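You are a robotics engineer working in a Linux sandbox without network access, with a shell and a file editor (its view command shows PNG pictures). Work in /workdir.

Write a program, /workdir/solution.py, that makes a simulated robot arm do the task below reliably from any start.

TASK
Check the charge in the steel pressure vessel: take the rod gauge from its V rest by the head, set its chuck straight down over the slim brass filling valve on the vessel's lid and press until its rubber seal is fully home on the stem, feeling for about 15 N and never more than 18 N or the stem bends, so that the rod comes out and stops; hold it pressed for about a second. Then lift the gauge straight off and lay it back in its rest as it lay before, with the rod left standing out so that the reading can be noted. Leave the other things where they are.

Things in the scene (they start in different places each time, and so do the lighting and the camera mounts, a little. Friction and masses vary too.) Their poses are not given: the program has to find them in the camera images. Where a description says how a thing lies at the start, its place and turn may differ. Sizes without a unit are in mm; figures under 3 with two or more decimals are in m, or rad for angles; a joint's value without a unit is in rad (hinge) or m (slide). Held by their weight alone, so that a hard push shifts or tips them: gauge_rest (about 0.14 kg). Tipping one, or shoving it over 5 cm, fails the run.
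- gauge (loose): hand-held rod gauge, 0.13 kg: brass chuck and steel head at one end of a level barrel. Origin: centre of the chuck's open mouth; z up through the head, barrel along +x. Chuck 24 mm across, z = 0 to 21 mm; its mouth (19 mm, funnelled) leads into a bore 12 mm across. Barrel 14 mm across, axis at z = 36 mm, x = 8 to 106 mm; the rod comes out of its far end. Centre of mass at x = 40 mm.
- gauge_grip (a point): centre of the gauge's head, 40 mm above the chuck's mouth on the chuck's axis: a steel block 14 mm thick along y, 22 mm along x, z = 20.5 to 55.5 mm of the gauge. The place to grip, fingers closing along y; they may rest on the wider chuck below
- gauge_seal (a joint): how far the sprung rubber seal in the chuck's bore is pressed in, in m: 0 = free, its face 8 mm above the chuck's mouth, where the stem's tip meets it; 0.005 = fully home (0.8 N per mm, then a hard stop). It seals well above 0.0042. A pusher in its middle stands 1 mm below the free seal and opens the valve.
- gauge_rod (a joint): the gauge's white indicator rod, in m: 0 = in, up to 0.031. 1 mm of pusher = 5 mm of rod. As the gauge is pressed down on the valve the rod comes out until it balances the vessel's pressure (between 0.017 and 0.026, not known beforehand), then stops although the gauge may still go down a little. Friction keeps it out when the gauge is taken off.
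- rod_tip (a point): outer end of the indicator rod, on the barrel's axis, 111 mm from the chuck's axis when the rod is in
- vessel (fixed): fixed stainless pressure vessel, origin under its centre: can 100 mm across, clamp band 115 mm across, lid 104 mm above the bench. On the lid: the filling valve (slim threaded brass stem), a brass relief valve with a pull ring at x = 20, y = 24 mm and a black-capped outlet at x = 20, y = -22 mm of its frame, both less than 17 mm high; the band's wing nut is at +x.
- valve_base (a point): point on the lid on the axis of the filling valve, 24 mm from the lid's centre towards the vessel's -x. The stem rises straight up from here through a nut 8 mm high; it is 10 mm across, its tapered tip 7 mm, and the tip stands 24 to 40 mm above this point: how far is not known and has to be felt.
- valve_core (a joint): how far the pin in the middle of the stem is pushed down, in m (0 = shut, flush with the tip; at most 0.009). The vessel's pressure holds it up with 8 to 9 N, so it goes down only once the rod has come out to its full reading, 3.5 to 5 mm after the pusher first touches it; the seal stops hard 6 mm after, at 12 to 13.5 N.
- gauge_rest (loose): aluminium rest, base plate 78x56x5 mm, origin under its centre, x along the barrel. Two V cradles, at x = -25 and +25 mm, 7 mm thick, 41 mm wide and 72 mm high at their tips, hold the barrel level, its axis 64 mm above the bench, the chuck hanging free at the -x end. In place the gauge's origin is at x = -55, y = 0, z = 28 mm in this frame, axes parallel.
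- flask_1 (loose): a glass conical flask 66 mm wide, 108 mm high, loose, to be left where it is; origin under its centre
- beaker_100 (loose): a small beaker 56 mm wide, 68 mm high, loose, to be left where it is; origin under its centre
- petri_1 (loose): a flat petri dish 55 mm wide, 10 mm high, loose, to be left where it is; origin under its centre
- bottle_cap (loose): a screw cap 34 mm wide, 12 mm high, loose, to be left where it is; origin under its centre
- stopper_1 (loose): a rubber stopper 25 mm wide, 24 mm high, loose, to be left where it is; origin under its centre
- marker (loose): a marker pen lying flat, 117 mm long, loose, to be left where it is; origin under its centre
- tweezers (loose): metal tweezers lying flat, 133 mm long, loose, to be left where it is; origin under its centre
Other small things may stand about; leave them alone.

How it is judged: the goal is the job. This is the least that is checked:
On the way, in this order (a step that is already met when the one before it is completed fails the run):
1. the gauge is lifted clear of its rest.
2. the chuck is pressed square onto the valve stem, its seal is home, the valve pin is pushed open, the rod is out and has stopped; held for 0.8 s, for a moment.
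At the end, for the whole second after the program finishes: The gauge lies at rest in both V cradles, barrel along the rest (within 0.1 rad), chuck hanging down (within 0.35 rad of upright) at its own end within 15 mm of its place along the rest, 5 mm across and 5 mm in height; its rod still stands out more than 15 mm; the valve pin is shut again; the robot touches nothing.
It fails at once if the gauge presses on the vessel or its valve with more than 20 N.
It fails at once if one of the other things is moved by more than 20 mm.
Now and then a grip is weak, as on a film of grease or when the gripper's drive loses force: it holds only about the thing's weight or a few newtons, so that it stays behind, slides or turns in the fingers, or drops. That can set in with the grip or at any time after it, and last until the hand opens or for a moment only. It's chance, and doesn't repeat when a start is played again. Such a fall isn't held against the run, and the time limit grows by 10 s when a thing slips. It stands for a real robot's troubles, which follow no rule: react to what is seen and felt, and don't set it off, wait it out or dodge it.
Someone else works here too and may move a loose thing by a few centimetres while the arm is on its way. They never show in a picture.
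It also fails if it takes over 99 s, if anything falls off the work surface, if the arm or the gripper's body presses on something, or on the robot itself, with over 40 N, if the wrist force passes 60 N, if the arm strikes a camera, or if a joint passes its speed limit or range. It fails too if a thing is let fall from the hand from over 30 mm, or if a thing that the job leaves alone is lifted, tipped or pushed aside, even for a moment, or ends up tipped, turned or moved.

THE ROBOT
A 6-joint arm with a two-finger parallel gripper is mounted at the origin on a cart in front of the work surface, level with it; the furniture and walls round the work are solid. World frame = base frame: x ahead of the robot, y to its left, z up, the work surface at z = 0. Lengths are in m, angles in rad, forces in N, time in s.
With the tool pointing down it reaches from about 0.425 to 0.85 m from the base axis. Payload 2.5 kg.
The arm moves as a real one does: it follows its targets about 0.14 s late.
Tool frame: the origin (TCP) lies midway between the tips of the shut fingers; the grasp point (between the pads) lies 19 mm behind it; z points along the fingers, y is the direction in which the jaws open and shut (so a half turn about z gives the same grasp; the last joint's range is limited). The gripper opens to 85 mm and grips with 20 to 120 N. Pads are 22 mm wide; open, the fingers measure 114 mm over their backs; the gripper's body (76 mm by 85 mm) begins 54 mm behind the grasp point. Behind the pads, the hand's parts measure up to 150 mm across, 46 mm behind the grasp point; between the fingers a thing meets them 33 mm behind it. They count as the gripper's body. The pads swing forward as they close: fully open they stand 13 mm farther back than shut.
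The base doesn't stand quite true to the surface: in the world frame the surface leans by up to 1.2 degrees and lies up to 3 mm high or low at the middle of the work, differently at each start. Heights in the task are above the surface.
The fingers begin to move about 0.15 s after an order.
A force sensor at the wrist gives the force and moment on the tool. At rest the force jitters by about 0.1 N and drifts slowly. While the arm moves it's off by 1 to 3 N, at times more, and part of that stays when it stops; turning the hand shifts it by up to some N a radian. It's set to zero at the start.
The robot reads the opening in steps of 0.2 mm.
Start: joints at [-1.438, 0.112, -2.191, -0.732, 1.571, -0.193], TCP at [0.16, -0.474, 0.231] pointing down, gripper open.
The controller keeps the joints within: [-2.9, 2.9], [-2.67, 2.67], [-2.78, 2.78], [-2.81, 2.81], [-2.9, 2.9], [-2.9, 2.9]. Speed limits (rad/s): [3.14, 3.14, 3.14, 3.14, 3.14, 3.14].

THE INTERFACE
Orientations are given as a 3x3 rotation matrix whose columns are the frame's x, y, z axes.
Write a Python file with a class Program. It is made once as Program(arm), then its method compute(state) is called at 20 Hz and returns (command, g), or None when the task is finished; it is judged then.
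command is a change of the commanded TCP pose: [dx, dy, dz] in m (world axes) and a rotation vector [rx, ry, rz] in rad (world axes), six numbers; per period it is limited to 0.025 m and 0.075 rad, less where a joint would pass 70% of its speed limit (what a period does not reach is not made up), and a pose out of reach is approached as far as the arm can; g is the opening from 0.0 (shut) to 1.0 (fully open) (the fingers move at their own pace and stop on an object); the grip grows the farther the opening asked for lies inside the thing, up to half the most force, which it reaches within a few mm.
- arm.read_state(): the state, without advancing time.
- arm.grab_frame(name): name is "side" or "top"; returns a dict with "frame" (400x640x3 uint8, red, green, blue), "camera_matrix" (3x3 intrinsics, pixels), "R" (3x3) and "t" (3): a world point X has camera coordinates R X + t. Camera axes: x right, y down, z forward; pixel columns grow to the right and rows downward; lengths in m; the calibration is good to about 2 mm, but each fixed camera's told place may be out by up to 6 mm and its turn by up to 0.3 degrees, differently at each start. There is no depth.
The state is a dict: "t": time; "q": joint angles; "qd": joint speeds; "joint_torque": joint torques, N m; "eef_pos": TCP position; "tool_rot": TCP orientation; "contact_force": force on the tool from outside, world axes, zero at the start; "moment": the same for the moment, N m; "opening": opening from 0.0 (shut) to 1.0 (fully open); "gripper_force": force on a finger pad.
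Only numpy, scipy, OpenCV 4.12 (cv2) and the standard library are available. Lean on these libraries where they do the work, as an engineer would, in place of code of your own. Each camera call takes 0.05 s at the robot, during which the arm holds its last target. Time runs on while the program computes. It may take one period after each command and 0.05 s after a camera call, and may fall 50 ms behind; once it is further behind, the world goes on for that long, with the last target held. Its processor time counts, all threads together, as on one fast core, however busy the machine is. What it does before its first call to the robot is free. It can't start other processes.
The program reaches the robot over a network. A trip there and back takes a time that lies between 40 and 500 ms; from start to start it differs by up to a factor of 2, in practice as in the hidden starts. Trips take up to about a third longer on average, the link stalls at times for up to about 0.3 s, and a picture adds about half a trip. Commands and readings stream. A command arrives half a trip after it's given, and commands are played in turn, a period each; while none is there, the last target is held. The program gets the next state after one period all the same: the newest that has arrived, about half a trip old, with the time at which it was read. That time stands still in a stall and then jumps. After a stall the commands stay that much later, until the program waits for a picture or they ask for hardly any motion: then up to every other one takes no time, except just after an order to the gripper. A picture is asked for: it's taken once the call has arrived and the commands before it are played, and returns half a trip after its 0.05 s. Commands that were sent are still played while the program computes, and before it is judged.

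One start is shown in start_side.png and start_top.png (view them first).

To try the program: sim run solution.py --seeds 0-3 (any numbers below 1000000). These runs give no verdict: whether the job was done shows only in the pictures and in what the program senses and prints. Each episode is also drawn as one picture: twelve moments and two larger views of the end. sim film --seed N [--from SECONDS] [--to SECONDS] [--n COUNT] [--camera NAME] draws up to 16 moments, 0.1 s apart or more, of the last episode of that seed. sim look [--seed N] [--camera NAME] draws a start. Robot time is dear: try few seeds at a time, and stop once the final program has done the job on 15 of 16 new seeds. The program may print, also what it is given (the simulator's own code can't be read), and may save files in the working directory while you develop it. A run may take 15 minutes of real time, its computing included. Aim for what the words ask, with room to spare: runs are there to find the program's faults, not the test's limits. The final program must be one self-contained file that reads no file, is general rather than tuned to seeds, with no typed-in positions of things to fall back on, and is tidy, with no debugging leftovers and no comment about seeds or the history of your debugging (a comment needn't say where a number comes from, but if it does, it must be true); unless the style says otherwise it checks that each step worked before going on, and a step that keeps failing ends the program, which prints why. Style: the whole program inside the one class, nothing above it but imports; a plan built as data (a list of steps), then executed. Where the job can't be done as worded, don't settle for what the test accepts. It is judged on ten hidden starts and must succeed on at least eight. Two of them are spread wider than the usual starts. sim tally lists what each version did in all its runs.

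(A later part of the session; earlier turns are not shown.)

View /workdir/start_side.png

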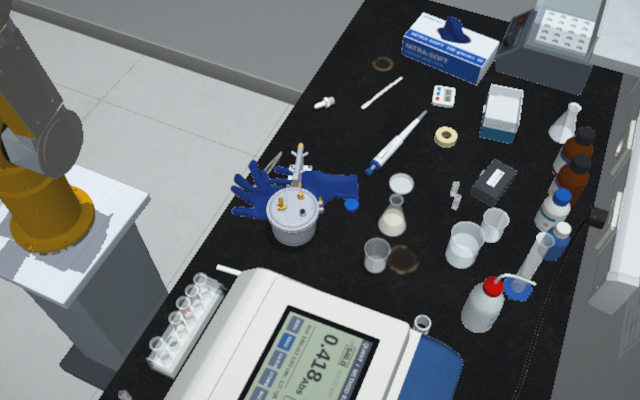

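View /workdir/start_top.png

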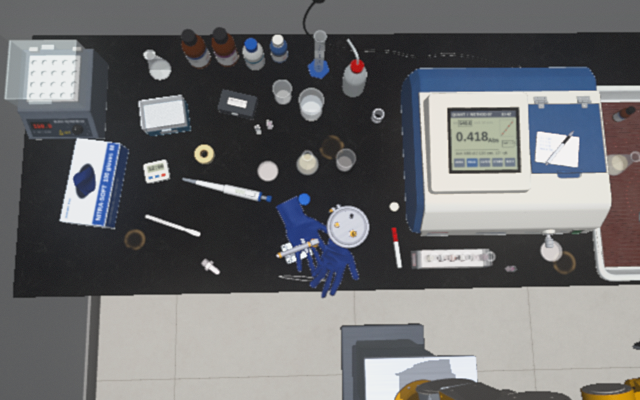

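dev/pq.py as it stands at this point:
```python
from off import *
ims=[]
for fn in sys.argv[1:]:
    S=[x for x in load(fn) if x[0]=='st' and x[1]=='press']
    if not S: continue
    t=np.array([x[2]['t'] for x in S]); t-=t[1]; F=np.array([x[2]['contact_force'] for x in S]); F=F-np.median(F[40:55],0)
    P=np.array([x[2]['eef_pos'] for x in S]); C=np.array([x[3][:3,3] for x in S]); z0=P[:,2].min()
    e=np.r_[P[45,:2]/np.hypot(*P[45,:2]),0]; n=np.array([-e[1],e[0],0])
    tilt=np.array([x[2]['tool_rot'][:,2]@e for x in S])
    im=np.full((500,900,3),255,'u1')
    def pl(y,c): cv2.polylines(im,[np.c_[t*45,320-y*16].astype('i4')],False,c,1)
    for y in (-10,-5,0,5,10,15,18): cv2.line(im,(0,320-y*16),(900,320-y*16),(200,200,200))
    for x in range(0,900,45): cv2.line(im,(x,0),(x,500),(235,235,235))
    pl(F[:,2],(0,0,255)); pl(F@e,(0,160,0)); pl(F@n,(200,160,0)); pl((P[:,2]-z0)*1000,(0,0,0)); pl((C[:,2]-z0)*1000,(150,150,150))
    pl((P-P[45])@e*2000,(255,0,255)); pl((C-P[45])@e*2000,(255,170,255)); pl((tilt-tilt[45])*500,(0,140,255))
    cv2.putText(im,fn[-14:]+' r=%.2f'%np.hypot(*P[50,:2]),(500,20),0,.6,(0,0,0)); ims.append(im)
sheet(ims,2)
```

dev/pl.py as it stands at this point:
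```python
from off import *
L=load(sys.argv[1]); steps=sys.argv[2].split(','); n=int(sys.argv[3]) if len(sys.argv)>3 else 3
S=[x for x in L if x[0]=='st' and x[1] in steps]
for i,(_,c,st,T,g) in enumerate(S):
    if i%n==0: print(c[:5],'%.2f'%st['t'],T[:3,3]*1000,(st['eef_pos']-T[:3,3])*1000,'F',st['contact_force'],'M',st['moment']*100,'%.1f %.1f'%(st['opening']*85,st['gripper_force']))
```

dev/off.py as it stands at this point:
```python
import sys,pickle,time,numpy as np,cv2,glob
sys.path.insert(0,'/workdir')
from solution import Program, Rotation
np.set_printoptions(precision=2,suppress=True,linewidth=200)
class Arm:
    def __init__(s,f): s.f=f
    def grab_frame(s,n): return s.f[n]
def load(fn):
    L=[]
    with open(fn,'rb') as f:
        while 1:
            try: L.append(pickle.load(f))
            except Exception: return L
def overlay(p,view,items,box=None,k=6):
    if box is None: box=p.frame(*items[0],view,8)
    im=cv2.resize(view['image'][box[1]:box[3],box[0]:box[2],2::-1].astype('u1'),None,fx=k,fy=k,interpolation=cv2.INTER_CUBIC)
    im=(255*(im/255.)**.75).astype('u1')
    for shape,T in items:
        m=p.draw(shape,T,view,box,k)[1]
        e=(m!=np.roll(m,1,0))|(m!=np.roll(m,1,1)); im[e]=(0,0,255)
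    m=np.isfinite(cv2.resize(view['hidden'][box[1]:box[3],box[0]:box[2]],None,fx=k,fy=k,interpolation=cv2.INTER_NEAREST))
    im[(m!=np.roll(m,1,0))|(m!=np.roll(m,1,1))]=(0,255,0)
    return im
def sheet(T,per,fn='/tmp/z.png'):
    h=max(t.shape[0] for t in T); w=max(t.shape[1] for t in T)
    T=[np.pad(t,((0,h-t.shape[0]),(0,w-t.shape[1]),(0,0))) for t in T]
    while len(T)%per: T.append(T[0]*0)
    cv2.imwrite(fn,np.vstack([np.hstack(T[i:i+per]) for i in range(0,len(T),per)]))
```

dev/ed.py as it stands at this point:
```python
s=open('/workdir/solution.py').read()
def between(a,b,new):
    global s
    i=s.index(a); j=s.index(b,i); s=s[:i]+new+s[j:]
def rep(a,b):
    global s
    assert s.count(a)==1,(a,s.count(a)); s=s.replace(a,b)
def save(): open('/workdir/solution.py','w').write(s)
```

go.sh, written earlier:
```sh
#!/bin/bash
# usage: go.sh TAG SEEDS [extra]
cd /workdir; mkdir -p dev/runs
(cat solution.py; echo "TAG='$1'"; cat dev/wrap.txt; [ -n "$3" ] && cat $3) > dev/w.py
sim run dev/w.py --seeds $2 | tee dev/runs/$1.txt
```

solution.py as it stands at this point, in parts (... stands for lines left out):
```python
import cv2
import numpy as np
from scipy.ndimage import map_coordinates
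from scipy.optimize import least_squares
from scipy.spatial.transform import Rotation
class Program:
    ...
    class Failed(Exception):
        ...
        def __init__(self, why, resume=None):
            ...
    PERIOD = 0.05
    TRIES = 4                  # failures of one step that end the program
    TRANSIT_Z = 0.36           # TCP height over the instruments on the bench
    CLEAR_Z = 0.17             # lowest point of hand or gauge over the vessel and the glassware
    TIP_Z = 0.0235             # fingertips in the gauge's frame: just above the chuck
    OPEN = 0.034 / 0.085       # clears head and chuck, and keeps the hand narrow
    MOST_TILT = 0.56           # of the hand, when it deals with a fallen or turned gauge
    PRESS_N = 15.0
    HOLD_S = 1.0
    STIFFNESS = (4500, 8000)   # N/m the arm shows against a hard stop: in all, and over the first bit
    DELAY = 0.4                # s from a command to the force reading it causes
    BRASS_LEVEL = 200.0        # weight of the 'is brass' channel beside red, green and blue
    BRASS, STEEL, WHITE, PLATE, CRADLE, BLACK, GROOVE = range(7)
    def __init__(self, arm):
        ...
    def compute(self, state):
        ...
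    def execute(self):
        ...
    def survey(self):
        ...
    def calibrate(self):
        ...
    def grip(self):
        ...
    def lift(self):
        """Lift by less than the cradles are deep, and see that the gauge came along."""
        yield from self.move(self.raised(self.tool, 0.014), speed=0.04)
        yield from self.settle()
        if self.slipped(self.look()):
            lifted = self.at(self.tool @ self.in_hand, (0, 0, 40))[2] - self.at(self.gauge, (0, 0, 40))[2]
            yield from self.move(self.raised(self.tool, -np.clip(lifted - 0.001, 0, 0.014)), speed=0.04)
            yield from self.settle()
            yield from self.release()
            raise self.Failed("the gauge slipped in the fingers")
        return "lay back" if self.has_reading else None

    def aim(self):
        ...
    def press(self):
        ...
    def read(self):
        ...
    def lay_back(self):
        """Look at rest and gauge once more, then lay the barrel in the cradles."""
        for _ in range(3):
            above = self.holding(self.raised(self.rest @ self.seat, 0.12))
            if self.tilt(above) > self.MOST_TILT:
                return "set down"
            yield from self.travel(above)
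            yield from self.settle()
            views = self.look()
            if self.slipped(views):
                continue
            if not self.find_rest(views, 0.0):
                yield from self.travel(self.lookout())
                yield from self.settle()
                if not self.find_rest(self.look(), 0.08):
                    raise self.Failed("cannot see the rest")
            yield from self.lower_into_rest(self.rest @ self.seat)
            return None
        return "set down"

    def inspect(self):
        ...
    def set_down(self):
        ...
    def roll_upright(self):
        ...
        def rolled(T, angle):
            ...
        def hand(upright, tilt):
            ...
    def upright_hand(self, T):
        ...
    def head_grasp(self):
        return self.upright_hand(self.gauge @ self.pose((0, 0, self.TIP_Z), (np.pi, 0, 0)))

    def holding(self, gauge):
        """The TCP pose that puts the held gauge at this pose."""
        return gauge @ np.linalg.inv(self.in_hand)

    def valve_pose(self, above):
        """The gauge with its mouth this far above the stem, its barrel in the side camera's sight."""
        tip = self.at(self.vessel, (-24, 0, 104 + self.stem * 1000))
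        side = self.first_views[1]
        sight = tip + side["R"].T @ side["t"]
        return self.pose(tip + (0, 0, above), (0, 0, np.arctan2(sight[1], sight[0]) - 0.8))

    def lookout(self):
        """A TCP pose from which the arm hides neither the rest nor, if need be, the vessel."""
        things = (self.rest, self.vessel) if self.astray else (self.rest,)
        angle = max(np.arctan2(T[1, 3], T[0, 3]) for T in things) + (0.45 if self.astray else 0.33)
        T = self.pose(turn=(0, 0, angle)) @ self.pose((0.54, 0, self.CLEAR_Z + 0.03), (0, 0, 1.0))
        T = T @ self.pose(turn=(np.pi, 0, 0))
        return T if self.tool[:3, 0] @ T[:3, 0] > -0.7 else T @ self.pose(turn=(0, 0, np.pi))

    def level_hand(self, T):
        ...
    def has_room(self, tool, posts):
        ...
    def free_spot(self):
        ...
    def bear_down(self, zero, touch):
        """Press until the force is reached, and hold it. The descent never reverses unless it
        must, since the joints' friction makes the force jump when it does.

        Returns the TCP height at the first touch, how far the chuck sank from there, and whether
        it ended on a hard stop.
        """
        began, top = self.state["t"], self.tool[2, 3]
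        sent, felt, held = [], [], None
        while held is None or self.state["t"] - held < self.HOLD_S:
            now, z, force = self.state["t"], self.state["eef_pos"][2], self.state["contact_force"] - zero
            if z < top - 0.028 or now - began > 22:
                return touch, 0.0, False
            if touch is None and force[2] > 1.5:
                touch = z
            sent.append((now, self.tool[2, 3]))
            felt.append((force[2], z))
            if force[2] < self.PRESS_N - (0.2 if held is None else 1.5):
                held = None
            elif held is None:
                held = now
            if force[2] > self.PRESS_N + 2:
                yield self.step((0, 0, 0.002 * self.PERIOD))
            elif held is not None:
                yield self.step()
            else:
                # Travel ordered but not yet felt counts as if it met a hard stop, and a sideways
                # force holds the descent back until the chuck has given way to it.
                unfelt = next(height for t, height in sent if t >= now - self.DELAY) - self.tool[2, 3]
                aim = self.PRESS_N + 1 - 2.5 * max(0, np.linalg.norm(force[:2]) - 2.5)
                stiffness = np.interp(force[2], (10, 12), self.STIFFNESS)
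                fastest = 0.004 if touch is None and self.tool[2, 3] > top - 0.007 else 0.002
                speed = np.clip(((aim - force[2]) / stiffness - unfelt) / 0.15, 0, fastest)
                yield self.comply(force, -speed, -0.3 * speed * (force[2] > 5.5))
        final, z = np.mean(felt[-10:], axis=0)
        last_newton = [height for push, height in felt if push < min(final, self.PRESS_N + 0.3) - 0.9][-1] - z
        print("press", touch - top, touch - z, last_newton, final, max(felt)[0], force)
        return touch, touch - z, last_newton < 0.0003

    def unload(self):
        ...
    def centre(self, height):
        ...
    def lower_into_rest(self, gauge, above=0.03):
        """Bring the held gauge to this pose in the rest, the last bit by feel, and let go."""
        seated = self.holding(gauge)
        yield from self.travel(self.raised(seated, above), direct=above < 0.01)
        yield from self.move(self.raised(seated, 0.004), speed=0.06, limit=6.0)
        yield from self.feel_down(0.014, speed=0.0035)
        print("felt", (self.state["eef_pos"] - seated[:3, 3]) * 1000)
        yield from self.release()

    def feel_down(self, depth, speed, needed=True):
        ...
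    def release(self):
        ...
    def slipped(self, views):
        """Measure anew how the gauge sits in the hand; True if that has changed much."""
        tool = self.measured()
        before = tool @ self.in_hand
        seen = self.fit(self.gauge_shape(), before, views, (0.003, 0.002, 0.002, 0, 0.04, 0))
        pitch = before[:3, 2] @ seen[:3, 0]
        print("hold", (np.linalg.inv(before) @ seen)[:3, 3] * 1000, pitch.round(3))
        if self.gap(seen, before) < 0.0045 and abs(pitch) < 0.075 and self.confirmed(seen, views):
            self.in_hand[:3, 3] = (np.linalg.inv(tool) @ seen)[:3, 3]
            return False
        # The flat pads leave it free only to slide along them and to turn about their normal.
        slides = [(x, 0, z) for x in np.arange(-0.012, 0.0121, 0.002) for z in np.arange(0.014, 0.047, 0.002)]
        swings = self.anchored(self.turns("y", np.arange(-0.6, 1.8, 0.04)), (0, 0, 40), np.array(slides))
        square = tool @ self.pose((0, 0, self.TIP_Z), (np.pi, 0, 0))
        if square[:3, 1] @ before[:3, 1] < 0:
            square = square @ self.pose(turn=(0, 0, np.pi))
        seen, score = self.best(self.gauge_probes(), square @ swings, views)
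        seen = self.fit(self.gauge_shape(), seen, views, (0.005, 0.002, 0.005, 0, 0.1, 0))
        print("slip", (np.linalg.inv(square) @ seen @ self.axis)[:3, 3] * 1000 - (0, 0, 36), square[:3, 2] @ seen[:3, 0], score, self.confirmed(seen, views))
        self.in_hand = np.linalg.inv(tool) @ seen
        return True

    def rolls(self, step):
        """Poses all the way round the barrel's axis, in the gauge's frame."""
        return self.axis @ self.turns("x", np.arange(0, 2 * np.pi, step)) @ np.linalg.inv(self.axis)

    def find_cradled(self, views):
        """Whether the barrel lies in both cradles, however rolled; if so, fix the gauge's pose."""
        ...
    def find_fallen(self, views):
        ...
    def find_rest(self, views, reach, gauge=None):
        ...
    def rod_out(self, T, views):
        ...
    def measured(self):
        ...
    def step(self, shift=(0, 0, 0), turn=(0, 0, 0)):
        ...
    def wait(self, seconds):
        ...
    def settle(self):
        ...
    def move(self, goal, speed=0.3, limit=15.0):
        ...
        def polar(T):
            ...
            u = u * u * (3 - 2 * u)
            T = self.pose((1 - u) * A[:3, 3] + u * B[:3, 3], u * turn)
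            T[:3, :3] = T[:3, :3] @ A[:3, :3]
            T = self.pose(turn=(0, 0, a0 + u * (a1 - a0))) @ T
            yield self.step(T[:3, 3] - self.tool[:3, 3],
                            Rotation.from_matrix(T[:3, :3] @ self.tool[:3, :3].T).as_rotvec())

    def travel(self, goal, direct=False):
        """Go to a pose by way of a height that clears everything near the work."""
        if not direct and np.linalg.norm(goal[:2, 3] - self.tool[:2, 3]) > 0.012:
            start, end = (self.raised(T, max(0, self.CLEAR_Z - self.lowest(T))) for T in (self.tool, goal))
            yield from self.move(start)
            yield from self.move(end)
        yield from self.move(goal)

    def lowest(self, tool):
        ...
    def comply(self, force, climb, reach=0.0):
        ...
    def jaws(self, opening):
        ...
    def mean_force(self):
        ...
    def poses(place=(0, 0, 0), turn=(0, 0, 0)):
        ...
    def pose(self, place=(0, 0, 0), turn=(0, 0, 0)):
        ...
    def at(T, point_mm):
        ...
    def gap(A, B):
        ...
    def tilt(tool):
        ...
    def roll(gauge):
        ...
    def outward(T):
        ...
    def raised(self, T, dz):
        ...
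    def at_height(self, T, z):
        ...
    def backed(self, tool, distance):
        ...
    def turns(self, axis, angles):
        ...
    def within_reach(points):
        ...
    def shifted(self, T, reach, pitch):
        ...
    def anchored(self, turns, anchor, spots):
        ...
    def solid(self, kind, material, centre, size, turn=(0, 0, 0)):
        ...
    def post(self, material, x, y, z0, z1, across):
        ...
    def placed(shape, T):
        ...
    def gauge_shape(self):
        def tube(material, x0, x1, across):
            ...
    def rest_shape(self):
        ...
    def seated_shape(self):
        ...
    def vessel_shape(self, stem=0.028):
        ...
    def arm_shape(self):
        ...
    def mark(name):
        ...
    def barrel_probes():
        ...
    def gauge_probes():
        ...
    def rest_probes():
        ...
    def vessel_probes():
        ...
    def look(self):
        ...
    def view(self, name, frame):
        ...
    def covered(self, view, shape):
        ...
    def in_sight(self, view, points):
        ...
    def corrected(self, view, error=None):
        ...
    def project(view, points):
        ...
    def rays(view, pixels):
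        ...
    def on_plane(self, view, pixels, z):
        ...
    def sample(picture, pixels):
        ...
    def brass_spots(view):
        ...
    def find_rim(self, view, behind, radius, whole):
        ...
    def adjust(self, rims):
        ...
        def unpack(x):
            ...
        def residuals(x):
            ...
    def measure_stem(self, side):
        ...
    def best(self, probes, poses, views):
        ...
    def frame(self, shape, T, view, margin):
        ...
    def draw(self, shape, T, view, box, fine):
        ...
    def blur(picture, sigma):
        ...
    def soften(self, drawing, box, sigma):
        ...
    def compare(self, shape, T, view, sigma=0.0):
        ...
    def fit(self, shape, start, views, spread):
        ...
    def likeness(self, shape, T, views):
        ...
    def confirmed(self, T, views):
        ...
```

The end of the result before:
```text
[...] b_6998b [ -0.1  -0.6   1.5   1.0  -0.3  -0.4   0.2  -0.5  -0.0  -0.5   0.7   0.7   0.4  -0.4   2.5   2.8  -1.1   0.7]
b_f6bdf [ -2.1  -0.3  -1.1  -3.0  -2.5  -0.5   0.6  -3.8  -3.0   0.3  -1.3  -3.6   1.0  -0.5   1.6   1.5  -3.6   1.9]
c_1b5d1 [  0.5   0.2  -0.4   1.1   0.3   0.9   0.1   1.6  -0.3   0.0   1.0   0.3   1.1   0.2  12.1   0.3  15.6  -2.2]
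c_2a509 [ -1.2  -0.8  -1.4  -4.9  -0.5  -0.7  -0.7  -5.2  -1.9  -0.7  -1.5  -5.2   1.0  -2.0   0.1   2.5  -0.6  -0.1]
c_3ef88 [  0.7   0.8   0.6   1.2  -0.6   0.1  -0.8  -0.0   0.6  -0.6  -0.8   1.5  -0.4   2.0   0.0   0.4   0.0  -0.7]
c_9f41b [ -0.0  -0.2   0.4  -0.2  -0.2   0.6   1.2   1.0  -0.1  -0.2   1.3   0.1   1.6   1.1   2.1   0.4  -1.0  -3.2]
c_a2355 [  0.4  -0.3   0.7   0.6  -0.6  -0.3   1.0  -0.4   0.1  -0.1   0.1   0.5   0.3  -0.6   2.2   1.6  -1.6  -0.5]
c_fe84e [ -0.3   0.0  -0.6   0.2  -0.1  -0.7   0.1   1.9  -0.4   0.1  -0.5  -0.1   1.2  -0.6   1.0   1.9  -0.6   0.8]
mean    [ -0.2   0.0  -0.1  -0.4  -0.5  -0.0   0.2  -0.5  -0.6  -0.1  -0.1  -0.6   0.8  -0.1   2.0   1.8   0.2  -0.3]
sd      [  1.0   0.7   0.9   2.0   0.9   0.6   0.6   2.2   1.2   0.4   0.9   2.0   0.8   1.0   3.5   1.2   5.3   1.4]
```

```bash
cd /workdir; dev/go.sh d 8,10,6 | grep -v 'shown\|rod \[\|score\|adjust' ; cd dev; python3 pq.py runs/d_*.pkl
```

View /tmp/z.png

```text
seed 8: ran (72.75 s, 2.19 s of it while the program computed)
  peaks (forces smoothed over 0.04 s; joint_speed as a share of its limit): {'wrist_N': 14.05, 'joint_speed': 0.29}
  printed:
    [0.0] survey
    /workdir/dev/runs/d_a2355392.pkl
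    [0.0] calibrate
    stem 0.027000000000000007
    [7.3] grip
    grip gap 0.0006065418575153862
    [13.4] lift
    hold [ 0.58 -0.29  0.69] 0.005
    [14.5] aim
    hold [-5.1   1.35 -1.35] -0.046
    slip [-1.36 -0.54 -0.99] -0.16845988548227236 0.3994682533743402 True
    17.9 s, aim: the gauge slipped in the fingers
    [17.9] lay back
    hold [0.23 0.01 0.04] 0.001
    rest [ 0.54  0.44 -0.  ] 0.6155574971647821
    felt [-0.16  0.05  0.85]
    [26.4] inspect
    rest [-0.23 -0.07  0.  ] 0.6291581777024459
    cradled 0.3696649992691189 0.02394021649106391
    inspect True 0.596535126505704 1.5068437880069534e-18 [517.4  292.54  29.05] [0.08 1.   0.01] False
    [29.0] grip
    grip gap 0.0007006658107971145
    [35.8] lift
    hold [ 0.62 -0.27 -0.01] -0.002
    [36.9] aim
    hold [-0.98 -0.04  0.1 ] -0.011
    [40.3] press
    press -0.010962195456463819 0.006638170941570876 9.218250068065981e-05 15.232565586926446 15.388005232770144 [-0.65  0.28 15.25]
    [59.1] read
    hold [ 0.43 -0.01  0.17] -0.011
    [59.7] lay back
    hold [ 0.27  0.19 -0.96] -0.007
    rest [ 0.28 -0.57  0.  ] 0.6171690618050173
    felt [-0.11  0.13  0.94]
    [68.1] inspect
    rest [-0.02 -0.26  0.  ] 0.6342278325558167
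    cradled 0.3854005797087443 0.011157041914703713
    inspect True 0.8717858191862327 7.582909295732094e-19 [518.31 293.01  28.7 ] [0.07 1.   0.01] True
    70.6 s: the gauge is back in its rest with the rod out.
seed 10: ran (47.64 s, 0.86 s of it while the program computed)
  peaks (forces smoothed over 0.04 s; joint_speed as a share of its limit): {'wrist_N': 14.58, 'joint_speed': 0.29}
  printed:
    [0.0] survey
    /workdir/dev/runs/d_9f41b320.pkl
    [0.0] calibrate
    stem 0.03500000000000002
    [7.2] grip
    grip gap 0.0007766096468803859
    [13.3] lift
    hold [-0.06 -0.41  0.39] -0.003
    [14.4] aim
    hold [-0.13  0.77  1.01] 0.006
    [17.9] press
    press -0.009099592574621479 0.006687530209739417 2.0899744611252435e-05 15.166751028330438 15.260226072569548 [-1.45  0.66 15.21]
    [33.6] read
    hold [0.06 0.08 0.67] 0.003
    [34.3] lay back
    hold [-0.44 -0.69  0.29] -0.01
    rest [1.25 1.42 0.  ] 0.6045785005280722
    felt [-0.12  0.22  2.54]
    [42.6] inspect
    rest [-2.68  0.21  0.  ] 0.6270743434143222
    cradled 0.38910400997225153 -0.007373343529672723
    inspect True 4.046456627662037 4.6243920994309735e-19 [555.48 243.34  29.3 ] [-0.26  0.97  0.01] True
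    45.2 s: the gauge is back in its rest with the rod out.
seed 6: ran (73.73 s, 1.3 s of it while the program computed)
  peaks (forces smoothed over 0.04 s; joint_speed as a share of its limit): {'wrist_N': 15.06, 'joint_speed': 0.32}
  printed:
    [0.0] survey
    /workdir/dev/runs/d_fe84ecf6.pkl
    [0.0] calibrate
    stem 0.03700000000000002
    [6.8] grip
    grip gap 0.0004905384199701781
    [12.6] lift
    hold [-4.2  -0.24 -2.18] -0.046
    slip [-1.33 -0.53 -2.74] -0.1033491361992629 0.610116387181807 True
    16.6 s, lift: the gauge slipped in the fingers
    [16.6] inspect
    rest [ 1.83 -1.16 -0.  ] 0.6796756274137885
    cradled 0.44901207272136223 -0.020425909153304316
    inspect True -2.588000550558023 3.9286815774296427e-19 [453.49 299.53  32.79] [0.1  0.99 0.  ] False
    [18.9] grip
    grip gap 0.0005506535224758292
    [25.5] lift
    hold [ 1.03 -0.18 -0.92] 0.003
    [26.6] aim
    hold [ 0.04 -0.57  0.22] 0.016
    [29.8] press
    press -0.009613526639966313 0.005993556942252676 0.0007659492435790616 14.775036448181428 14.900246608002007 [ 0.14  0.81 14.79]
    centre [-0.15  0.17  0.  ] [2.1  0.95]
    press 0.003000000000000058 0.006620965703442394 3.953527647335142e-05 15.01492956077217 15.086014926445836 [-0.9  -0.14 14.99]
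    [60.1] read
    hold [0.25 0.18 0.24] 0.019
    [60.6] lay back
    hold [-0.18  0.57 -0.68] -0.0
    rest [ 0.44 -0.54 -0.  ] 0.7104096007417996
    felt [-0.07  0.18 -0.11]
    [69.1] inspect
    rest [-0.08 -0.14 -0.  ] 0.6748468553447324
    cradled 0.4520315940447217 0.011656905495555222
    inspect True -0.06684418968100347 -1.1885070757537541e-18 [454.59 302.31  32.51] [0.1 1.  0. ] True
    71.5 s: the gauge is back in its rest with the rod out.
seed 6 drawn, picture: /workdir/pics/film_20_6.png
seed 8 drawn, picture: /workdir/pics/film_20_8.png
seed 10 drawn, picture: /workdir/pics/film_20_10.png
3 run
```

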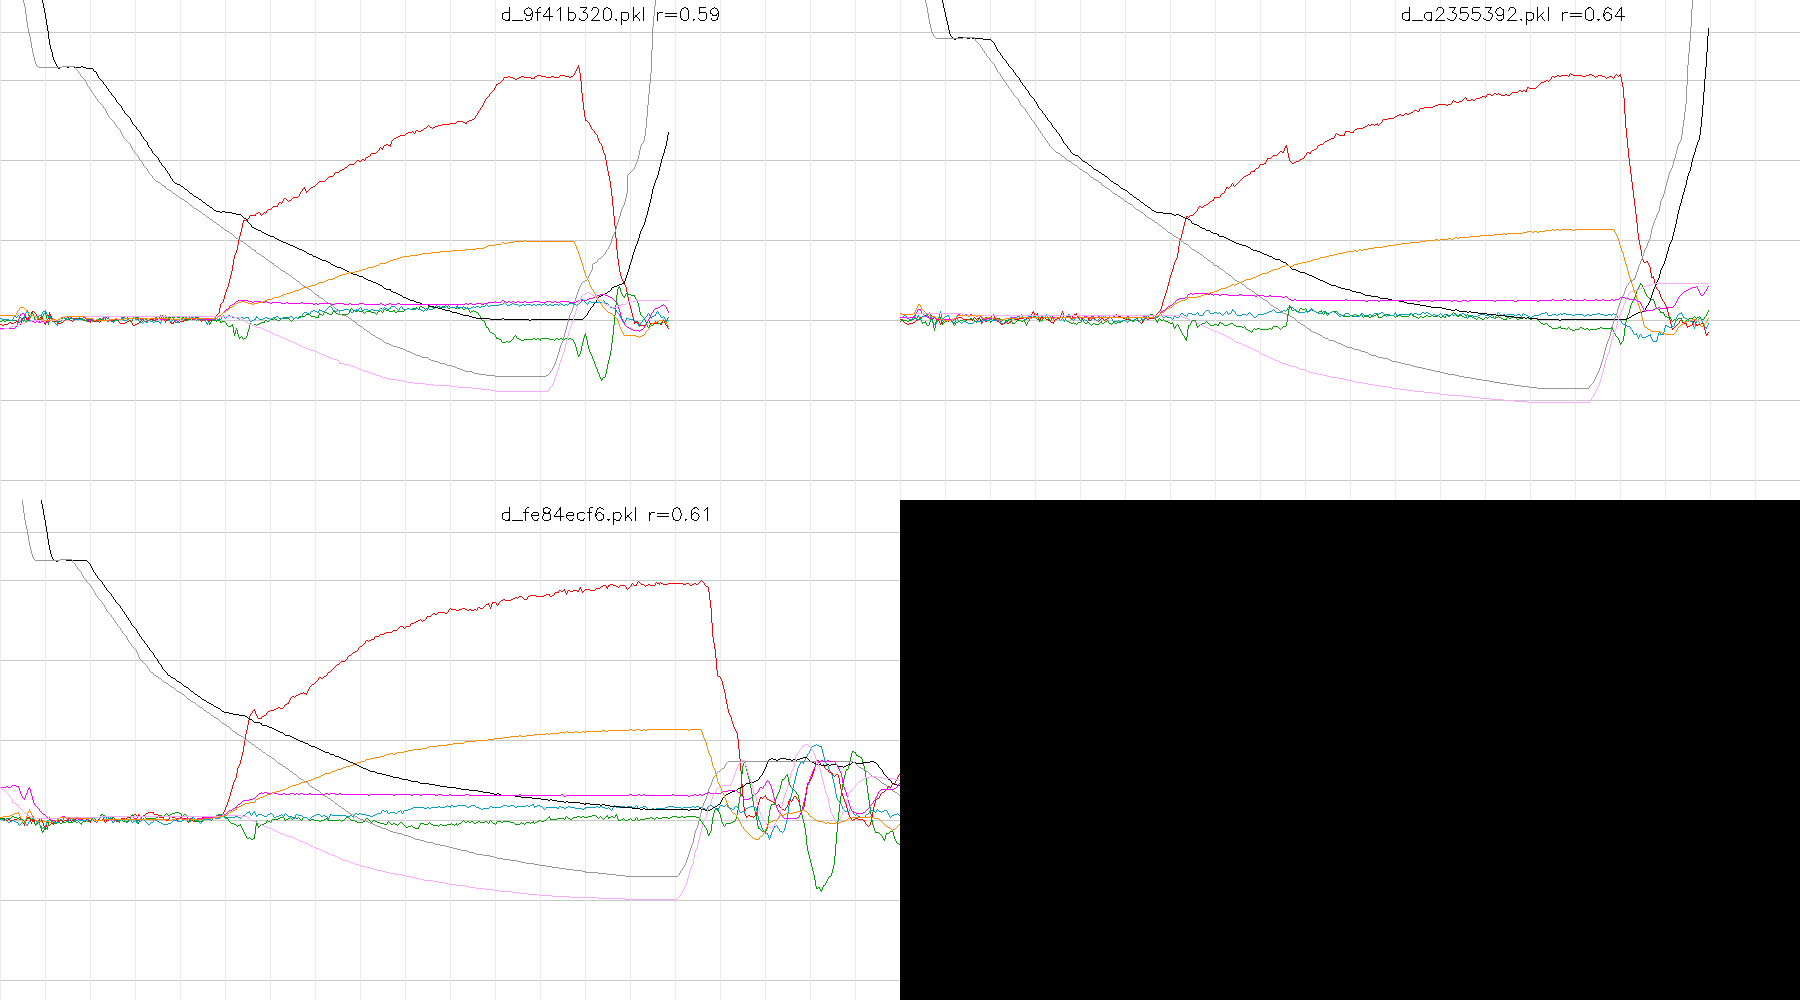

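```bash
cd /workdir/dev; python3 pl.py runs/d_a23*.pkl lift,aim 3 | head -30;python3 pl.py runs/d_fe8*.pkl lift 3 | head -16
cat > t10.py <<'E'
from off import *
import io,contextlib,multiprocessing as mp
def one(fn):
  o=''
  with contextlib.redirect_stdout(io.StringIO()):
    P=[x for x in load(fn) if x[0]=='pic']; p=Program(Arm(None))
    for a,b in list(zip(P[::2],P[1::2]))[:7]:
        _,cur,name,frame,st,d=a; p.arm.f={'top':a[3],'side':b[3]}; p.state=st
        if d['in_hand'] is None: continue
        for k,v in d.items(): setattr(p,k,v)
        views=p.look(); tool=p.measured(); before=tool@p.in_hand; self=p
        A=p.fit(p.gauge_shape(),before,views,(0.003,0.002,0.002,0,0.04,0))
        t=time.process_time()
        slides = [(x, 0, z) for x in np.arange(-0.008, 0.0081, 0.002) for z in np.arange(0.024, 0.047, 0.002)]
        swings = self.anchored(self.turns("y", np.arange(-0.6, 1.8, 0.04)), (0, 0, 40), np.array(slides))
        B0,sc=p.best(p.gauge_probes(),before@swings,views)
        B=p.fit(p.gauge_shape(),B0,views,(0.005,0.002,0.005,0,0.1,0)); t=time.process_time()-t
        C=p.fit(p.gauge_shape(),A,views,(0.003,0.002,0.003,0,0.15,0))
        f=lambda T:'%5.1f %5.1f %6.3f %.2f'%(*((np.linalg.inv(before)@T)[[0,2],3]*1000),before[:3,2]@T[:3,0],p.likeness(p.gauge_shape(),T,views))
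        o+=f'{fn[5:11]} {cur[:4]:4} | {f(A)} | {f(B0)} | {f(B)} | {f(C)} {t:.2f}\n'
  return o
if __name__=='__main__':
  print(''.join(mp.Pool(4).map(one,sorted(glob.glob(sys.argv[1])))))
E
OMP_NUM_THREADS=1 python3 t10.py 'runs/[bcd]_*.pkl' | grep -v read
```

```text
lift 13.42 [517.13 291.6   51.52] [-0.05  0.03 -0.48] F [1.14 1.21 0.95] M [1.82 5.94 3.19] 13.0 62.2
lift 13.57 [517.13 291.6   55.4 ] [-0.04  0.05 -4.33] F [0.98 1.26 1.  ] M [3.47 8.   3.14] 13.0 62.3
lift 13.72 [517.13 291.6   60.98] [-0.04  0.04 -9.92] F [1.   1.46 0.98] M [6.45 8.98 2.32] 13.0 62.3
lift 13.87 [517.13 291.6   64.87] [ -0.24  -0.24 -13.47] F [ 1.34  1.28 -1.43] M [-3.69  0.48  0.25] 13.0 62.1
lift 14.02 [517.13 291.6   65.19] [ 0.22 -0.08 -8.45] F [ 1.3   1.91 -0.78] M [-3.97 -0.76  1.4 ] 13.0 62.0
lift 14.17 [517.13 291.6   65.19] [ 0.32 -0.05 -2.69] F [ 1.07  1.35 -1.31] M [-4.69  1.08  0.48] 13.0 62.0
lift 14.31 [517.13 291.6   65.19] [ 0.27 -0.04 -0.17] F [ 1.44  1.35 -1.18] M [-3.73 -0.27  0.71] 13.0 62.0
lift 14.47 [517.13 291.6   65.19] [-0.16 -0.21 -0.39] F [ 1.49  1.46 -1.44] M [-4.74  1.41 -0.41] 13.0 62.0
aim 15.38 [517.02 291.41  76.62] [  0.07   0.03 -11.59] F [ 1.31  1.52 -1.5 ] M [-3.56  1.01  0.64] 13.0 62.0
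aim 15.53 [517.02 291.41 105.22] [  0.08   0.02 -40.18] F [ 1.34  1.7  -1.26] M [-3.87 -0.75  0.45] 13.0 62.0
aim 15.68 [517.02 291.41 140.55] [ -0.97  -0.43 -72.11] F [ 2.01  2.08 -2.44] M [-4.55  0.96 -0.48] 13.0 62.0
aim 15.83 [517.02 291.41 172.52] [ -0.43  -0.17 -82.83] F [ 1.44  0.41 -1.71] M [-1.47 -3.98 -0.57] 13.0 62.0
aim 15.98 [517.02 291.41 191.02] [ -0.81  -0.27 -70.89] F [ 1.37  0.34 -2.6 ] M [-2.08 -0.49 -0.99] 13.0 62.0
aim 16.13 [521.3  288.31 192.46] [ -4.93   2.94 -38.85] F [ 1.29  1.89 -1.35] M [-2.93  2.42  0.65] 13.0 62.0
aim 16.27 [539.64 274.3  192.46] [-22.79  17.13 -11.86] F [ 1.42  1.83 -0.34] M [-2.33  1.12  0.01] 13.0 62.0
aim 16.43 [564.36 253.45 192.46] [-46.86  37.78   0.29] F [ 0.53  2.19 -1.05] M [0.71 5.43 0.8 ] 13.0 62.0
aim 16.59 [586.99 232.12 192.46] [-58.32  50.54   0.54] F [ 0.16  0.48 -0.47] M [ 1.16  5.57 -0.03] 13.0 62.0
aim 16.73 [600.03 218.76 192.46] [-50.53  47.19  -0.16] F [ 1.39  2.   -0.48] M [-1.82  2.04 -0.98] 13.0 62.0
aim 16.88 [601.04 217.69 188.58] [-27.13  26.43   3.41] F [ 2.49  2.67 -1.5 ] M [-3.99 -0.64 -0.71] 13.0 60.8
aim 17.03 [601.04 217.69 176.77] [-8.14  7.38 14.82] F [ 1.93 -0.29 -0.68] M [-14.54  -5.38  -1.31] 13.0 66.1
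aim 17.19 [601.04 217.69 172.89] [-0.59  0.29 18.65] F [ 1.66  1.12 -0.2 ] M [-6.89 -2.13 -0.19] 13.0 66.1
aim 17.33 [601.04 217.69 172.89] [ 0.48  0.57 11.81] F [ 1.59  1.42 -0.07] M [-3.5  -0.62 -0.34] 13.0 66.1
aim 17.48 [601.04 217.69 172.89] [-1.03  0.27  0.61] F [ 1.17  0.14 -2.58] M [-4.21  3.72 -1.07] 13.0 66.1
aim 17.60 [601.04 217.69 172.89] [-0.23  0.55  0.03] F [ 0.96  1.07 -1.13] M [-3.19  1.79 -1.26] 13.0 66.1
aim 17.79 [601.04 217.69 172.89] [0.09 0.38 0.3 ] F [ 1.5   1.23 -1.15] M [-3.75  0.2  -0.92] 13.0 66.1
lift 35.83 [517.19 292.22  52.48] [ 0.04 -0.06 -0.44] F [1.56 1.38 0.64] M [ 5.42 -1.11 -0.83] 13.0 62.0
lift 35.99 [517.19 292.22  56.36] [ 0.04 -0.06 -4.32] F [1.43 1.48 0.79] M [ 6.16  1.08 -0.19] 13.0 62.0
lift 36.14 [517.19 292.22  61.95] [ 0.06 -0.05 -9.89] F [1.28 1.44 0.78] M [ 3.48 -0.88 -0.33] 13.0 62.0
lift 36.28 [517.19 292.22  65.83] [ -0.26  -0.3  -13.33] F [ 1.31  0.92 -1.52] M [-6.13  2.67  0.42] 13.0 61.8
lift 36.42 [517.19 292.22  66.16] [ 0.36 -0.05 -8.35] F [ 1.1   0.8  -1.22] M [-5.31 -0.61 -0.14] 13.0 61.7
lift 12.56 [451.53 300.34  55.58] [-0.02  0.03 -0.42] F [-1.17 -1.33  1.31] M [-3.43  7.47 -4.09] 13.0 62.2
lift 12.72 [451.53 300.34  59.47] [-0.01  0.02 -4.28] F [-1.17 -1.19  1.27] M [-3.16  7.37 -3.29] 13.0 62.2
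lift 12.87 [451.53 300.34  65.05] [-0.03  0.03 -9.88] F [-1.31 -1.29  1.24] M [-2.52  9.89 -2.28] 13.0 62.2
lift 13.02 [451.53 300.34  68.93] [ -0.39  -0.27 -12.96] F [-0.8  -1.4  -2.01] M [-11.27   4.2   -5.24] 13.0 61.9
lift 13.17 [451.53 300.34  69.26] [ 0.44  0.15 -7.18] F [-0.07 -0.51 -1.25] M [-7.21  1.83 -3.44] 13.0 61.9
lift 13.32 [451.53 300.34  69.26] [ 0.4   0.18 -1.84] F [-0.77 -1.56 -1.25] M [-0.88  4.49 -4.76] 13.6 27.0
lift 13.47 [451.53 300.34  69.26] [ 0.17  0.07 -0.1 ] F [-0.95 -0.99 -1.19] M [-4.54  3.43 -4.01] 13.0 64.8
lift 13.61 [451.53 300.34  69.26] [-0.14 -0.08 -0.35] F [-0.88 -1.14 -1.22] M [-7.98  4.13 -5.43] 13.0 64.8
lift 14.48 [451.4  300.25  65.86] [0.07 0.02 3.26] F [-0.81 -1.03 -1.24] M [-7.01  3.08 -5.04] 13.0 64.8
lift 14.63 [451.4  300.25  60.75] [0.06 0.02 8.35] F [-0.84 -1.01 -1.19] M [-6.35  4.79 -4.67] 13.0 64.8
lift 14.78 [451.4  300.25  59.24] [0.18 0.17 8.93] F [-1.   -0.81 -0.77] M [-5.47 -1.42 -6.08] 13.0 64.8
lift 14.93 [451.4  300.25  59.24] [1.24 1.52 5.99] F [-3.89 -3.05 12.99] M [66.12 48.16 14.33] 13.0 66.8
lift 15.08 [451.4  300.25  59.24] [1.95 1.78 3.6 ] F [-2.77 -3.41 14.08] M [69.18 27.21  7.59] 13.0 66.9
lift 15.23 [453.52 302.16  62.77] [0. 0. 0.] F [-3.55 -3.98 14.84] M [60.57 46.8  14.88] 13.0 67.1
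lift 15.38 [453.52 302.16  62.77] [-0.01  0.02 -0.  ] F [-3.63 -3.89 14.71] M [59.3  46.99 15.85] 13.0 67.1
lift 15.52 [453.52 302.16  62.77] [0.03 0.01 0.02] F [-3.6  -3.96 14.71] M [60.25 47.22 15.44] 13.0 67.1
b_2615 lift |  -1.2   0.2 -0.011 0.67 |   7.9 -13.2  0.199 0.59 |   5.4 -14.4  0.147 0.67 |  -2.3   3.3 -0.049 0.68 0.40
b_2615 aim  |  -0.5   0.0 -0.001 0.75 |  -2.4   4.0  0.040 0.61 |  -0.8   0.6 -0.005 0.75 |  -0.6   0.2 -0.002 0.75 0.35
b_2615 lay  |  -0.1   0.4  0.002 0.72 |   8.4  -9.5  0.159 0.65 |   0.8  -1.8  0.030 0.72 |  -0.3   0.9 -0.001 0.72 0.42
b_37c9 lift |   2.0  -0.7  0.015 0.63 |   6.8  -5.7  0.120 0.53 |   3.1  -3.2  0.041 0.63 |   2.3  -1.5  0.023 0.63 0.40
b_37c9 aim  |  -0.3   0.1  0.003 0.58 |   4.0   0.0 -0.000 0.52 |   0.3  -0.4  0.002 0.58 |  -0.3   0.1  0.003 0.59 0.31
b_37c9 lay  |   0.1  -0.1 -0.008 0.64 |   3.6  -6.0  0.040 0.61 |   0.3  -0.8 -0.005 0.64 |   0.1  -0.2 -0.010 0.65 0.29
b_6998 lift |   0.2   1.6  0.011 0.74 |   1.6   2.0  0.040 0.69 |  -0.3   2.9  0.001 0.74 |  -0.3   2.8  0.001 0.74 0.32
b_6998 aim  |  -0.5  -0.5 -0.020 0.76 |  -0.4   4.0  0.040 0.64 |  -0.9   1.5 -0.027 0.75 |  -0.5  -0.5 -0.023 0.76 0.30
b_6998 lay  |  -0.1   0.5  0.009 0.71 |  -0.4   6.0  0.040 0.65 |  -1.1   2.9 -0.005 0.71 |  -0.3   1.0  0.005 0.71 0.29
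b_f6bd lift |  -1.8  -1.1 -0.029 0.73 |   4.4 -13.5  0.159 0.54 |  -0.8  -3.9 -0.003 0.72 |  -1.7  -1.4 -0.028 0.73 0.38
b_f6bd aim  |  -0.6   1.7 -0.012 0.79 |   5.9  -3.2  0.199 0.59 |   0.9   2.1  0.035 0.73 |  -1.0   2.7 -0.021 0.79 0.40
b_f6bd lay  |  -0.9  -1.2 -0.006 0.70 |   4.4 -11.5  0.159 0.58 |   1.2  -5.8  0.042 0.70 |  -0.3  -2.5  0.006 0.71 0.36
c_1b5d lift |   0.6  -0.4  0.013 0.54 |   3.2  -9.9  0.080 0.51 |   5.8  -7.7  0.126 0.55 |   1.9  -1.6  0.044 0.54 0.33
c_1b5d aim  |   0.0   0.2  0.009 0.76 |  -0.4   6.0  0.040 0.65 |  -0.5   1.3  0.000 0.76 |  -0.0   0.2  0.009 0.76 0.42
c_1b5d lay  |   0.2   0.8 -0.003 0.69 |  -1.2  -1.9 -0.080 0.58 |  -0.7   1.8 -0.030 0.70 |  -0.4   1.6 -0.017 0.69 0.37
c_2a50 lift |  -1.0  -1.2 -0.048 0.71 |   4.4 -11.5  0.159 0.49 |  -0.4  -3.0 -0.035 0.70 |  -1.0  -1.4 -0.051 0.71 0.24
c_2a50 aim  |   0.8  -0.1 -0.005 0.81 |   8.4  -7.5  0.159 0.66 |   1.0  -0.3  0.006 0.81 |   0.9  -0.1 -0.006 0.81 0.44
c_2a50 lay  |  -1.3  -0.3  0.002 0.69 |   7.5 -12.9  0.238 0.52 |  -0.4  -2.5  0.025 0.69 |  -1.2  -0.5  0.004 0.69 0.35
c_3ef8 lift |   0.7   0.6  0.013 0.56 |  -7.6   1.2 -0.389 0.31 |  -7.2   9.4 -0.235 0.52 |   1.0   0.7  0.020 0.56 0.34
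c_3ef8 aim  |  -1.2  -1.1 -0.012 0.75 |  -1.6   4.0 -0.040 0.71 |  -1.3  -0.9 -0.015 0.75 |  -0.9  -1.8 -0.006 0.75 0.37
c_3ef8 lay  |   1.5  -0.4  0.021 0.71 |  -7.6   5.2 -0.389 0.57 |  -3.7   5.8 -0.110 0.70 |   2.7  -1.7  0.047 0.71 0.30
c_9f41 lift |  -0.4   0.2 -0.004 0.49 |   1.6 -10.0  0.040 0.43 |   2.5  -4.0  0.063 0.48 |  -1.6   1.0 -0.034 0.49 0.37
c_9f41 aim  |  -0.5   1.0  0.005 0.62 |   7.9  -9.2  0.199 0.49 |   1.0  -2.6  0.044 0.62 |  -0.9   2.0 -0.003 0.62 0.42
c_9f41 lay  |  -0.3   0.2 -0.014 0.59 |  -1.2  -5.9 -0.080 0.50 |  -2.7   1.7 -0.089 0.59 |  -3.2   2.4 -0.101 0.59 0.37
c_a235 lift |   0.6   0.7  0.007 0.73 |  -0.0   6.0 -0.000 0.69 |  -0.1   2.3 -0.007 0.73 |   0.4   1.3  0.002 0.73 0.32
c_a235 aim  |  -0.9   0.5 -0.010 0.72 |   4.4  -5.5  0.159 0.57 |  -0.4  -0.3  0.011 0.71 |  -1.1   0.8 -0.012 0.72 0.42
c_a235 lay  |   0.3  -0.6  0.006 0.71 |  -0.0   4.0 -0.000 0.68 |   0.2  -0.6  0.007 0.71 |   0.6  -1.2  0.012 0.71 0.23
c_fe84 lift |  -0.2  -0.6  0.002 0.64 |  -0.8   4.1  0.080 0.48 |  -0.3  -0.6  0.003 0.64 |  -0.1  -1.0  0.006 0.64 0.37
c_fe84 aim  |   0.3   0.4  0.020 0.74 |   9.5 -10.9  0.238 0.61 |   1.7  -2.2  0.060 0.72 |   0.3   0.5  0.020 0.74 0.46
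c_fe84 lay  |  -0.4  -0.5 -0.018 0.63 |  -0.0  -8.0 -0.000 0.56 |  -0.1  -1.5 -0.014 0.63 |  -0.5  -0.7 -0.022 0.63 0.21
d_9f41 lift |  -0.1   0.4 -0.003 0.50 |   1.6  -8.0  0.040 0.45 |   2.2  -2.4  0.049 0.50 |  -1.0   1.4 -0.028 0.50 0.41
d_9f41 aim  |  -0.1   1.0  0.006 0.61 |   5.2  -3.9  0.080 0.51 |   0.0   0.5  0.012 0.60 |  -0.6   2.0 -0.002 0.61 0.43
d_9f41 lay  |  -0.4   0.3 -0.010 0.60 |   6.4 -11.5  0.159 0.55 |   4.7  -5.3  0.109 0.59 |  -2.3   2.0 -0.061 0.60 0.41
d_a235 lift |   0.6   0.7  0.005 0.73 |   1.6   2.0  0.040 0.70 |   0.2   1.6 -0.002 0.73 |   0.3   1.3  0.000 0.73 0.35
d_a235 aim  |  -5.1  -1.4 -0.046 0.57 |  -5.6  -6.0 -0.040 0.54 |  -8.2  -0.7 -0.173 0.69 |  -7.8  -0.8 -0.158 0.67 0.34
d_a235 lay  |   0.2   0.0  0.001 0.78 |   2.0   4.0 -0.000 0.72 |   0.0   0.7 -0.005 0.79 |   0.2   0.0  0.001 0.78 0.37
d_fe84 lift |  -4.2  -2.2 -0.046 0.63 |  -2.0 -10.0 -0.000 0.58 |  -5.1  -2.8 -0.099 0.64 |  -5.6  -2.0 -0.118 0.64 0.22
d_fe84 lift |   1.0  -0.9  0.003 0.65 |  -3.2  -3.9 -0.080 0.50 |   1.5  -2.3  0.014 0.65 |   1.5  -2.1  0.014 0.65 0.20
```

```bash
cd /workdir/dev; python3 pl.py runs/c_2a5*.pkl lift 2 | awk '{print $NF}' | tr '\n' ' '; python3 - <<'E'
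from ed import *
rep('''            yield from self.move(self.raised(self.tool, -np.clip(lifted - 0.001, 0, 0.014)), speed=0.04)
            yield from self.settle()
''','''            yield from self.feel_down(np.clip(lifted - 0.002, 0, 0.012), speed=0.005, needed=False)
''')
between('''        if self.gap(seen, before) < 0.0045''','''    def rolls(''','''        if self.gap(seen, before) < 0.0035 and abs(pitch) < 0.06 and self.confirmed(seen, views):
            self.in_hand[:3, 3] = (np.linalg.inv(tool) @ seen)[:3, 3]
            return False
        # The flat pads leave it free only to slide along them and to turn about their normal.
        slides = [(x, 0, z) for x in np.arange(-0.012, 0.0121, 0.002) for z in np.arange(0.016, 0.045, 0.002)]
        swings = self.anchored(self.turns("y", np.arange(-0.4, 1.8, 0.04)), (0, 0, 40), np.array(slides))
        square = tool @ self.pose((0, 0, self.TIP_Z), (np.pi, 0, 0))
        if square[:3, 1] @ before[:3, 1] < 0:
            square = square @ self.pose(turn=(0, 0, np.pi))
        near, far = (self.fit(self.gauge_shape(), T, views, (0.004, 0.002, 0.004, 0, 0.15, 0))
                     for T in (seen, self.best(self.gauge_probes(), square @ swings, views)[0]))
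        near_likeness, far_likeness = (self.likeness(self.gauge_shape(), T, views) for T in (near, far))
        seen = near if near_likeness > far_likeness - 0.015 and self.confirmed(near, views) else far
        print("slip", (np.linalg.inv(square) @ seen @ self.axis)[:3, 3] * 1000 - (0, 0, 36), square[:3, 2] @ seen[:3, 0], near_likeness, far_likeness)
        self.in_hand = np.linalg.inv(tool) @ seen
        return True

''')
between('''    def valve_pose(''','''    def lookout(''','''    def on_show(self, place):
        """An upright pose of the gauge here, turned so that the side camera sees its barrel."""
        side = self.first_views[1]
        sight = place + side["R"].T @ side["t"]
        return self.pose(place, (0, 0, np.arctan2(sight[1], sight[0]) - 0.8))

    def valve_pose(self, above):
        """The gauge with its mouth this far above the stem's tip."""
        return self.on_show(self.at(self.vessel, (-24, 0, 104)) + (0, 0, self.stem + above))

''')
rep('''self.holding(self.raised(self.rest @ self.seat, 0.12))''','''self.holding(self.at_height(self.on_show((self.rest @ self.seat)[:3, 3]), self.CLEAR_Z))''')
rep('''        if not direct and np.linalg.norm(goal[:2, 3] - self.tool[:2, 3]) > 0.012:
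            start, end = (self.raised(T, max(0, self.CLEAR_Z - self.lowest(T))) for T in (self.tool, goal))
            yield from self.move(start)
            yield from self.move(end)
        yield from self.move(goal)
''','''        if np.linalg.norm(goal[:2, 3] - self.tool[:2, 3]) > 0.012 or goal[:3, 0] @ self.tool[:3, 0] < np.cos(0.15):
            start, end = (self.raised(T, max(0, self.CLEAR_Z - self.lowest(T))) for T in (self.tool, goal))
            yield from self.move(start)
            yield from self.move(end)
        yield from self.move(goal)
''')
rep("def travel(self, goal, direct=False):","def travel(self, goal):")
rep(", direct=above < 0.01)",")")
rep('''            if force[2] < self.PRESS_N - (0.2 if held is None else 1.5):
                held = None
            elif held is None:
                held = now
''','''            deep = touch is not None and touch - z > 0.0064
            if force[2] < self.PRESS_N - 1.5:
                held = None
            elif held is None and force[2] > self.PRESS_N + (-0.2 if deep else 0.5):
                held = now
''')
rep('''                speed = np.clip(((aim - force[2]) / stiffness - unfelt) / 0.15, 0, fastest)
''','''                room = max((aim - force[2]) / stiffness, 0.00025 if force[2] < aim else 0) - unfelt
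                speed = np.clip(room / 0.15, 0, fastest)
''')
save()
E
cat > inj_drop.txt <<'E'

_B2 = Program
class Program(_B2):
    injected=False
    def aim(self):
        if self.injected:
            return (yield from super().aim())
        self.injected=True
        rng=np.random.default_rng(int(self.rest[0,3]*1e4))
        G=self.pose(self.free_spot(),(0,0,rng.uniform(.8,2.0)))@self.pose((-.05,0,.018),(rng.choice([-.45,.45]),0,0))
        yield from self.travel(self.holding(G))
        yield from self.settle()
        self.astray=True
        yield from self.release()
        raise self.Failed("injected drop","inspect")
E
cd ..; dev/go.sh e 12,16 dev/inj_drop.txt | grep -v 'shown\|rod \[\|score\|adjust'
```

```text
62.1 62.1 62.1 17.8 9.4 9.1 8.8 64.4 64.4 64.4 64.4 64.4 seed 12: ran (64.39 s, 2.03 s of it while the program computed)
  peaks (forces smoothed over 0.04 s; joint_speed as a share of its limit): {'wrist_N': 2.7, 'joint_speed': 0.37}
  printed:
    [0.0] survey
    /workdir/dev/runs/e_188ac8f3.pkl
    [0.0] calibrate
    stem 0.028000000000000008
    [6.3] grip
    grip gap 0.0020495542225854166
    [11.4] lift
    hold [1.96 0.19 0.68] 0.011
    [12.5] aim
    18.1 s, aim: injected drop
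    [18.1] inspect
    rest [-0.41 -0.33  0.  ] 0.803486461049023
    cradled 0.00025052033968247383 3.0244697640711737
    fallen [504.27 436.65  23.85] 0.8193463799095391 [np.float64(0.44790589907171935), np.float64(0.6186152845759331), np.float64(0.4202020213664175), np.float64(0.03460849485245687)]
    inspect False 216.95424746762782 1.774019520410641 [504.27 436.65  23.85] [ 0.36  0.93 -0.03] False
    [20.7] roll upright
    roll 1.774019520410641 0.0 -0.56 0.56
    29.7 s, roll upright: the fingers missed the barrel
    [29.7] inspect
    rest [-0.12 -0.22  0.  ] 0.8011319397785918
    cradled 0.0002513691567422998 3.016394450798912
    fallen [504.95 437.08  23.49] 0.8117760194554183 [np.float64(0.38565634795041276), np.float64(0.2480788122774613), np.float64(0.387670527164482), np.float64(0.027580743507018095)]
    inspect False 217.50847958221098 1.7864149734384378 [504.95 437.08  23.49] [ 0.37  0.93 -0.03] False
    [32.2] roll upright
    roll 1.7864149734384378 0.0 -0.56 0.56
    40.8 s, roll upright: the fingers missed the barrel
    [40.8] inspect
    rest [-0.06 -0.14  0.  ] 0.8033057756049757
    cradled 0.0002519121661494974 3.050521386679793
    fallen [504.05 437.3   20.26] 0.8130915382569716 [np.float64(0.44736551191000407), np.float64(0.4812435671781887), np.float64(0.2503720359171835), np.float64(0.031137369771963908)]
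    inspect False 217.538464191367 1.6254787504663935 [504.05 437.3   20.26] [ 0.38  0.92 -0.04] False
    [43.2] roll upright
    roll 1.6254787504663935 0.0 -0.56 0.56
    51.9 s, roll upright: the fingers missed the barrel
    [51.9] inspect
    rest [-0.02 -0.09  0.  ] 0.8043247520224355
    cradled 0.00025207518019607127 3.048111328954819
    fallen [504.76 437.33  21.53] 0.8328940225324173 [np.float64(0.48277274852471846), np.float64(0.4589286216125224), np.float64(0.24987947270973063), np.float64(0.03852146587823472)]
    inspect False 217.68475316377933 1.7065175592273059 [504.76 437.33  21.53] [ 0.39  0.92 -0.02] False
    [54.3] roll upright
    roll 1.7065175592273059 0.0 -0.56 0.56
    62.8 s, roll upright: the fingers missed the barrel
    Giving up: 'roll upright' failed 4 times.
seed 16: ran (87.21 s, 1.39 s of it while the program computed)
  peaks (forces smoothed over 0.04 s; joint_speed as a share of its limit): {'wrist_N': 15.65, 'joint_speed': 0.65}
  printed:
    [0.0] survey
    /workdir/dev/runs/e_5bdf65d1.pkl
    [0.0] calibrate
    stem 0.03600000000000002
    [7.1] grip
    grip gap 0.0012773462945328432
    [12.6] lift
    hold [ 0.05 -0.52 -0.01] -0.013
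    [13.7] aim
    19.5 s, aim: injected drop
    [19.5] inspect
    rest [-0.48 -0.11  0.  ] 0.6685670281643483
    cradled 0.00013719720879842577 1.5702051113832451
    fallen [635.92 107.19  25.4 ] 0.7980247965983769 [np.float64(0.49734416462241066), np.float64(0.5229212842898823), np.float64(0.03220688610968096), np.float64(0.5030878217313081)]
    inspect False -145.59256838369768 1.871249994932723 [635.92 107.19  25.4 ] [ 0.43  0.9  -0.03] False
    [23.9] roll upright
    roll 1.871249994932723 0.0 -0.56 0.56
    felt [-0.07  0.1   3.02]
    [39.9] inspect
    rest [ 0.15 -1.52  0.  ] 0.6421311122041209
    cradled 0.4261026518457443 -0.20997524943562126
    inspect True -0.36099573301656696 -0.20997524943562126 [551.54 232.38  32.26] [-0.31  0.95  0.01] False
    [42.6] grip
    grip gap 0.0007735305664905425
    [49.4] lift
    hold [ 0.18  0.03 -0.47] -0.01
    [50.5] aim
    hold [0.75 0.51 0.16] 0.006
    [54.1] press
    press -0.012293309671690678 0.0066899417634227465 5.497738596527135e-05 14.967188959496104 15.070287331206993 [-1.1  -0.02 15.01]
    [73.0] read
    hold [-0.56  0.06  0.22] -0.001
    [73.5] lay back
    hold [ 0.05 -0.24 -0.58] -0.006
    rest [-0.21 -0.69  0.  ] 0.5818410236842972
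    felt [ 0.04 -0.51  1.61]
    [82.4] inspect
    rest [-0.03 -0.73  0.  ] 0.658307603743647
    cradled 0.32461351010854234 -0.012026509408161353
    inspect True -0.5424554429564465 3.0266881442743788e-18 [546.95 230.39  30.97] [-0.33  0.94  0.  ] True
    84.9 s: the gauge is back in its rest with the rod out.
seed 12 drawn, picture: /workdir/pics/film_22_12.png
seed 16 drawn, picture: /workdir/pics/film_22_16.png
2 run
```

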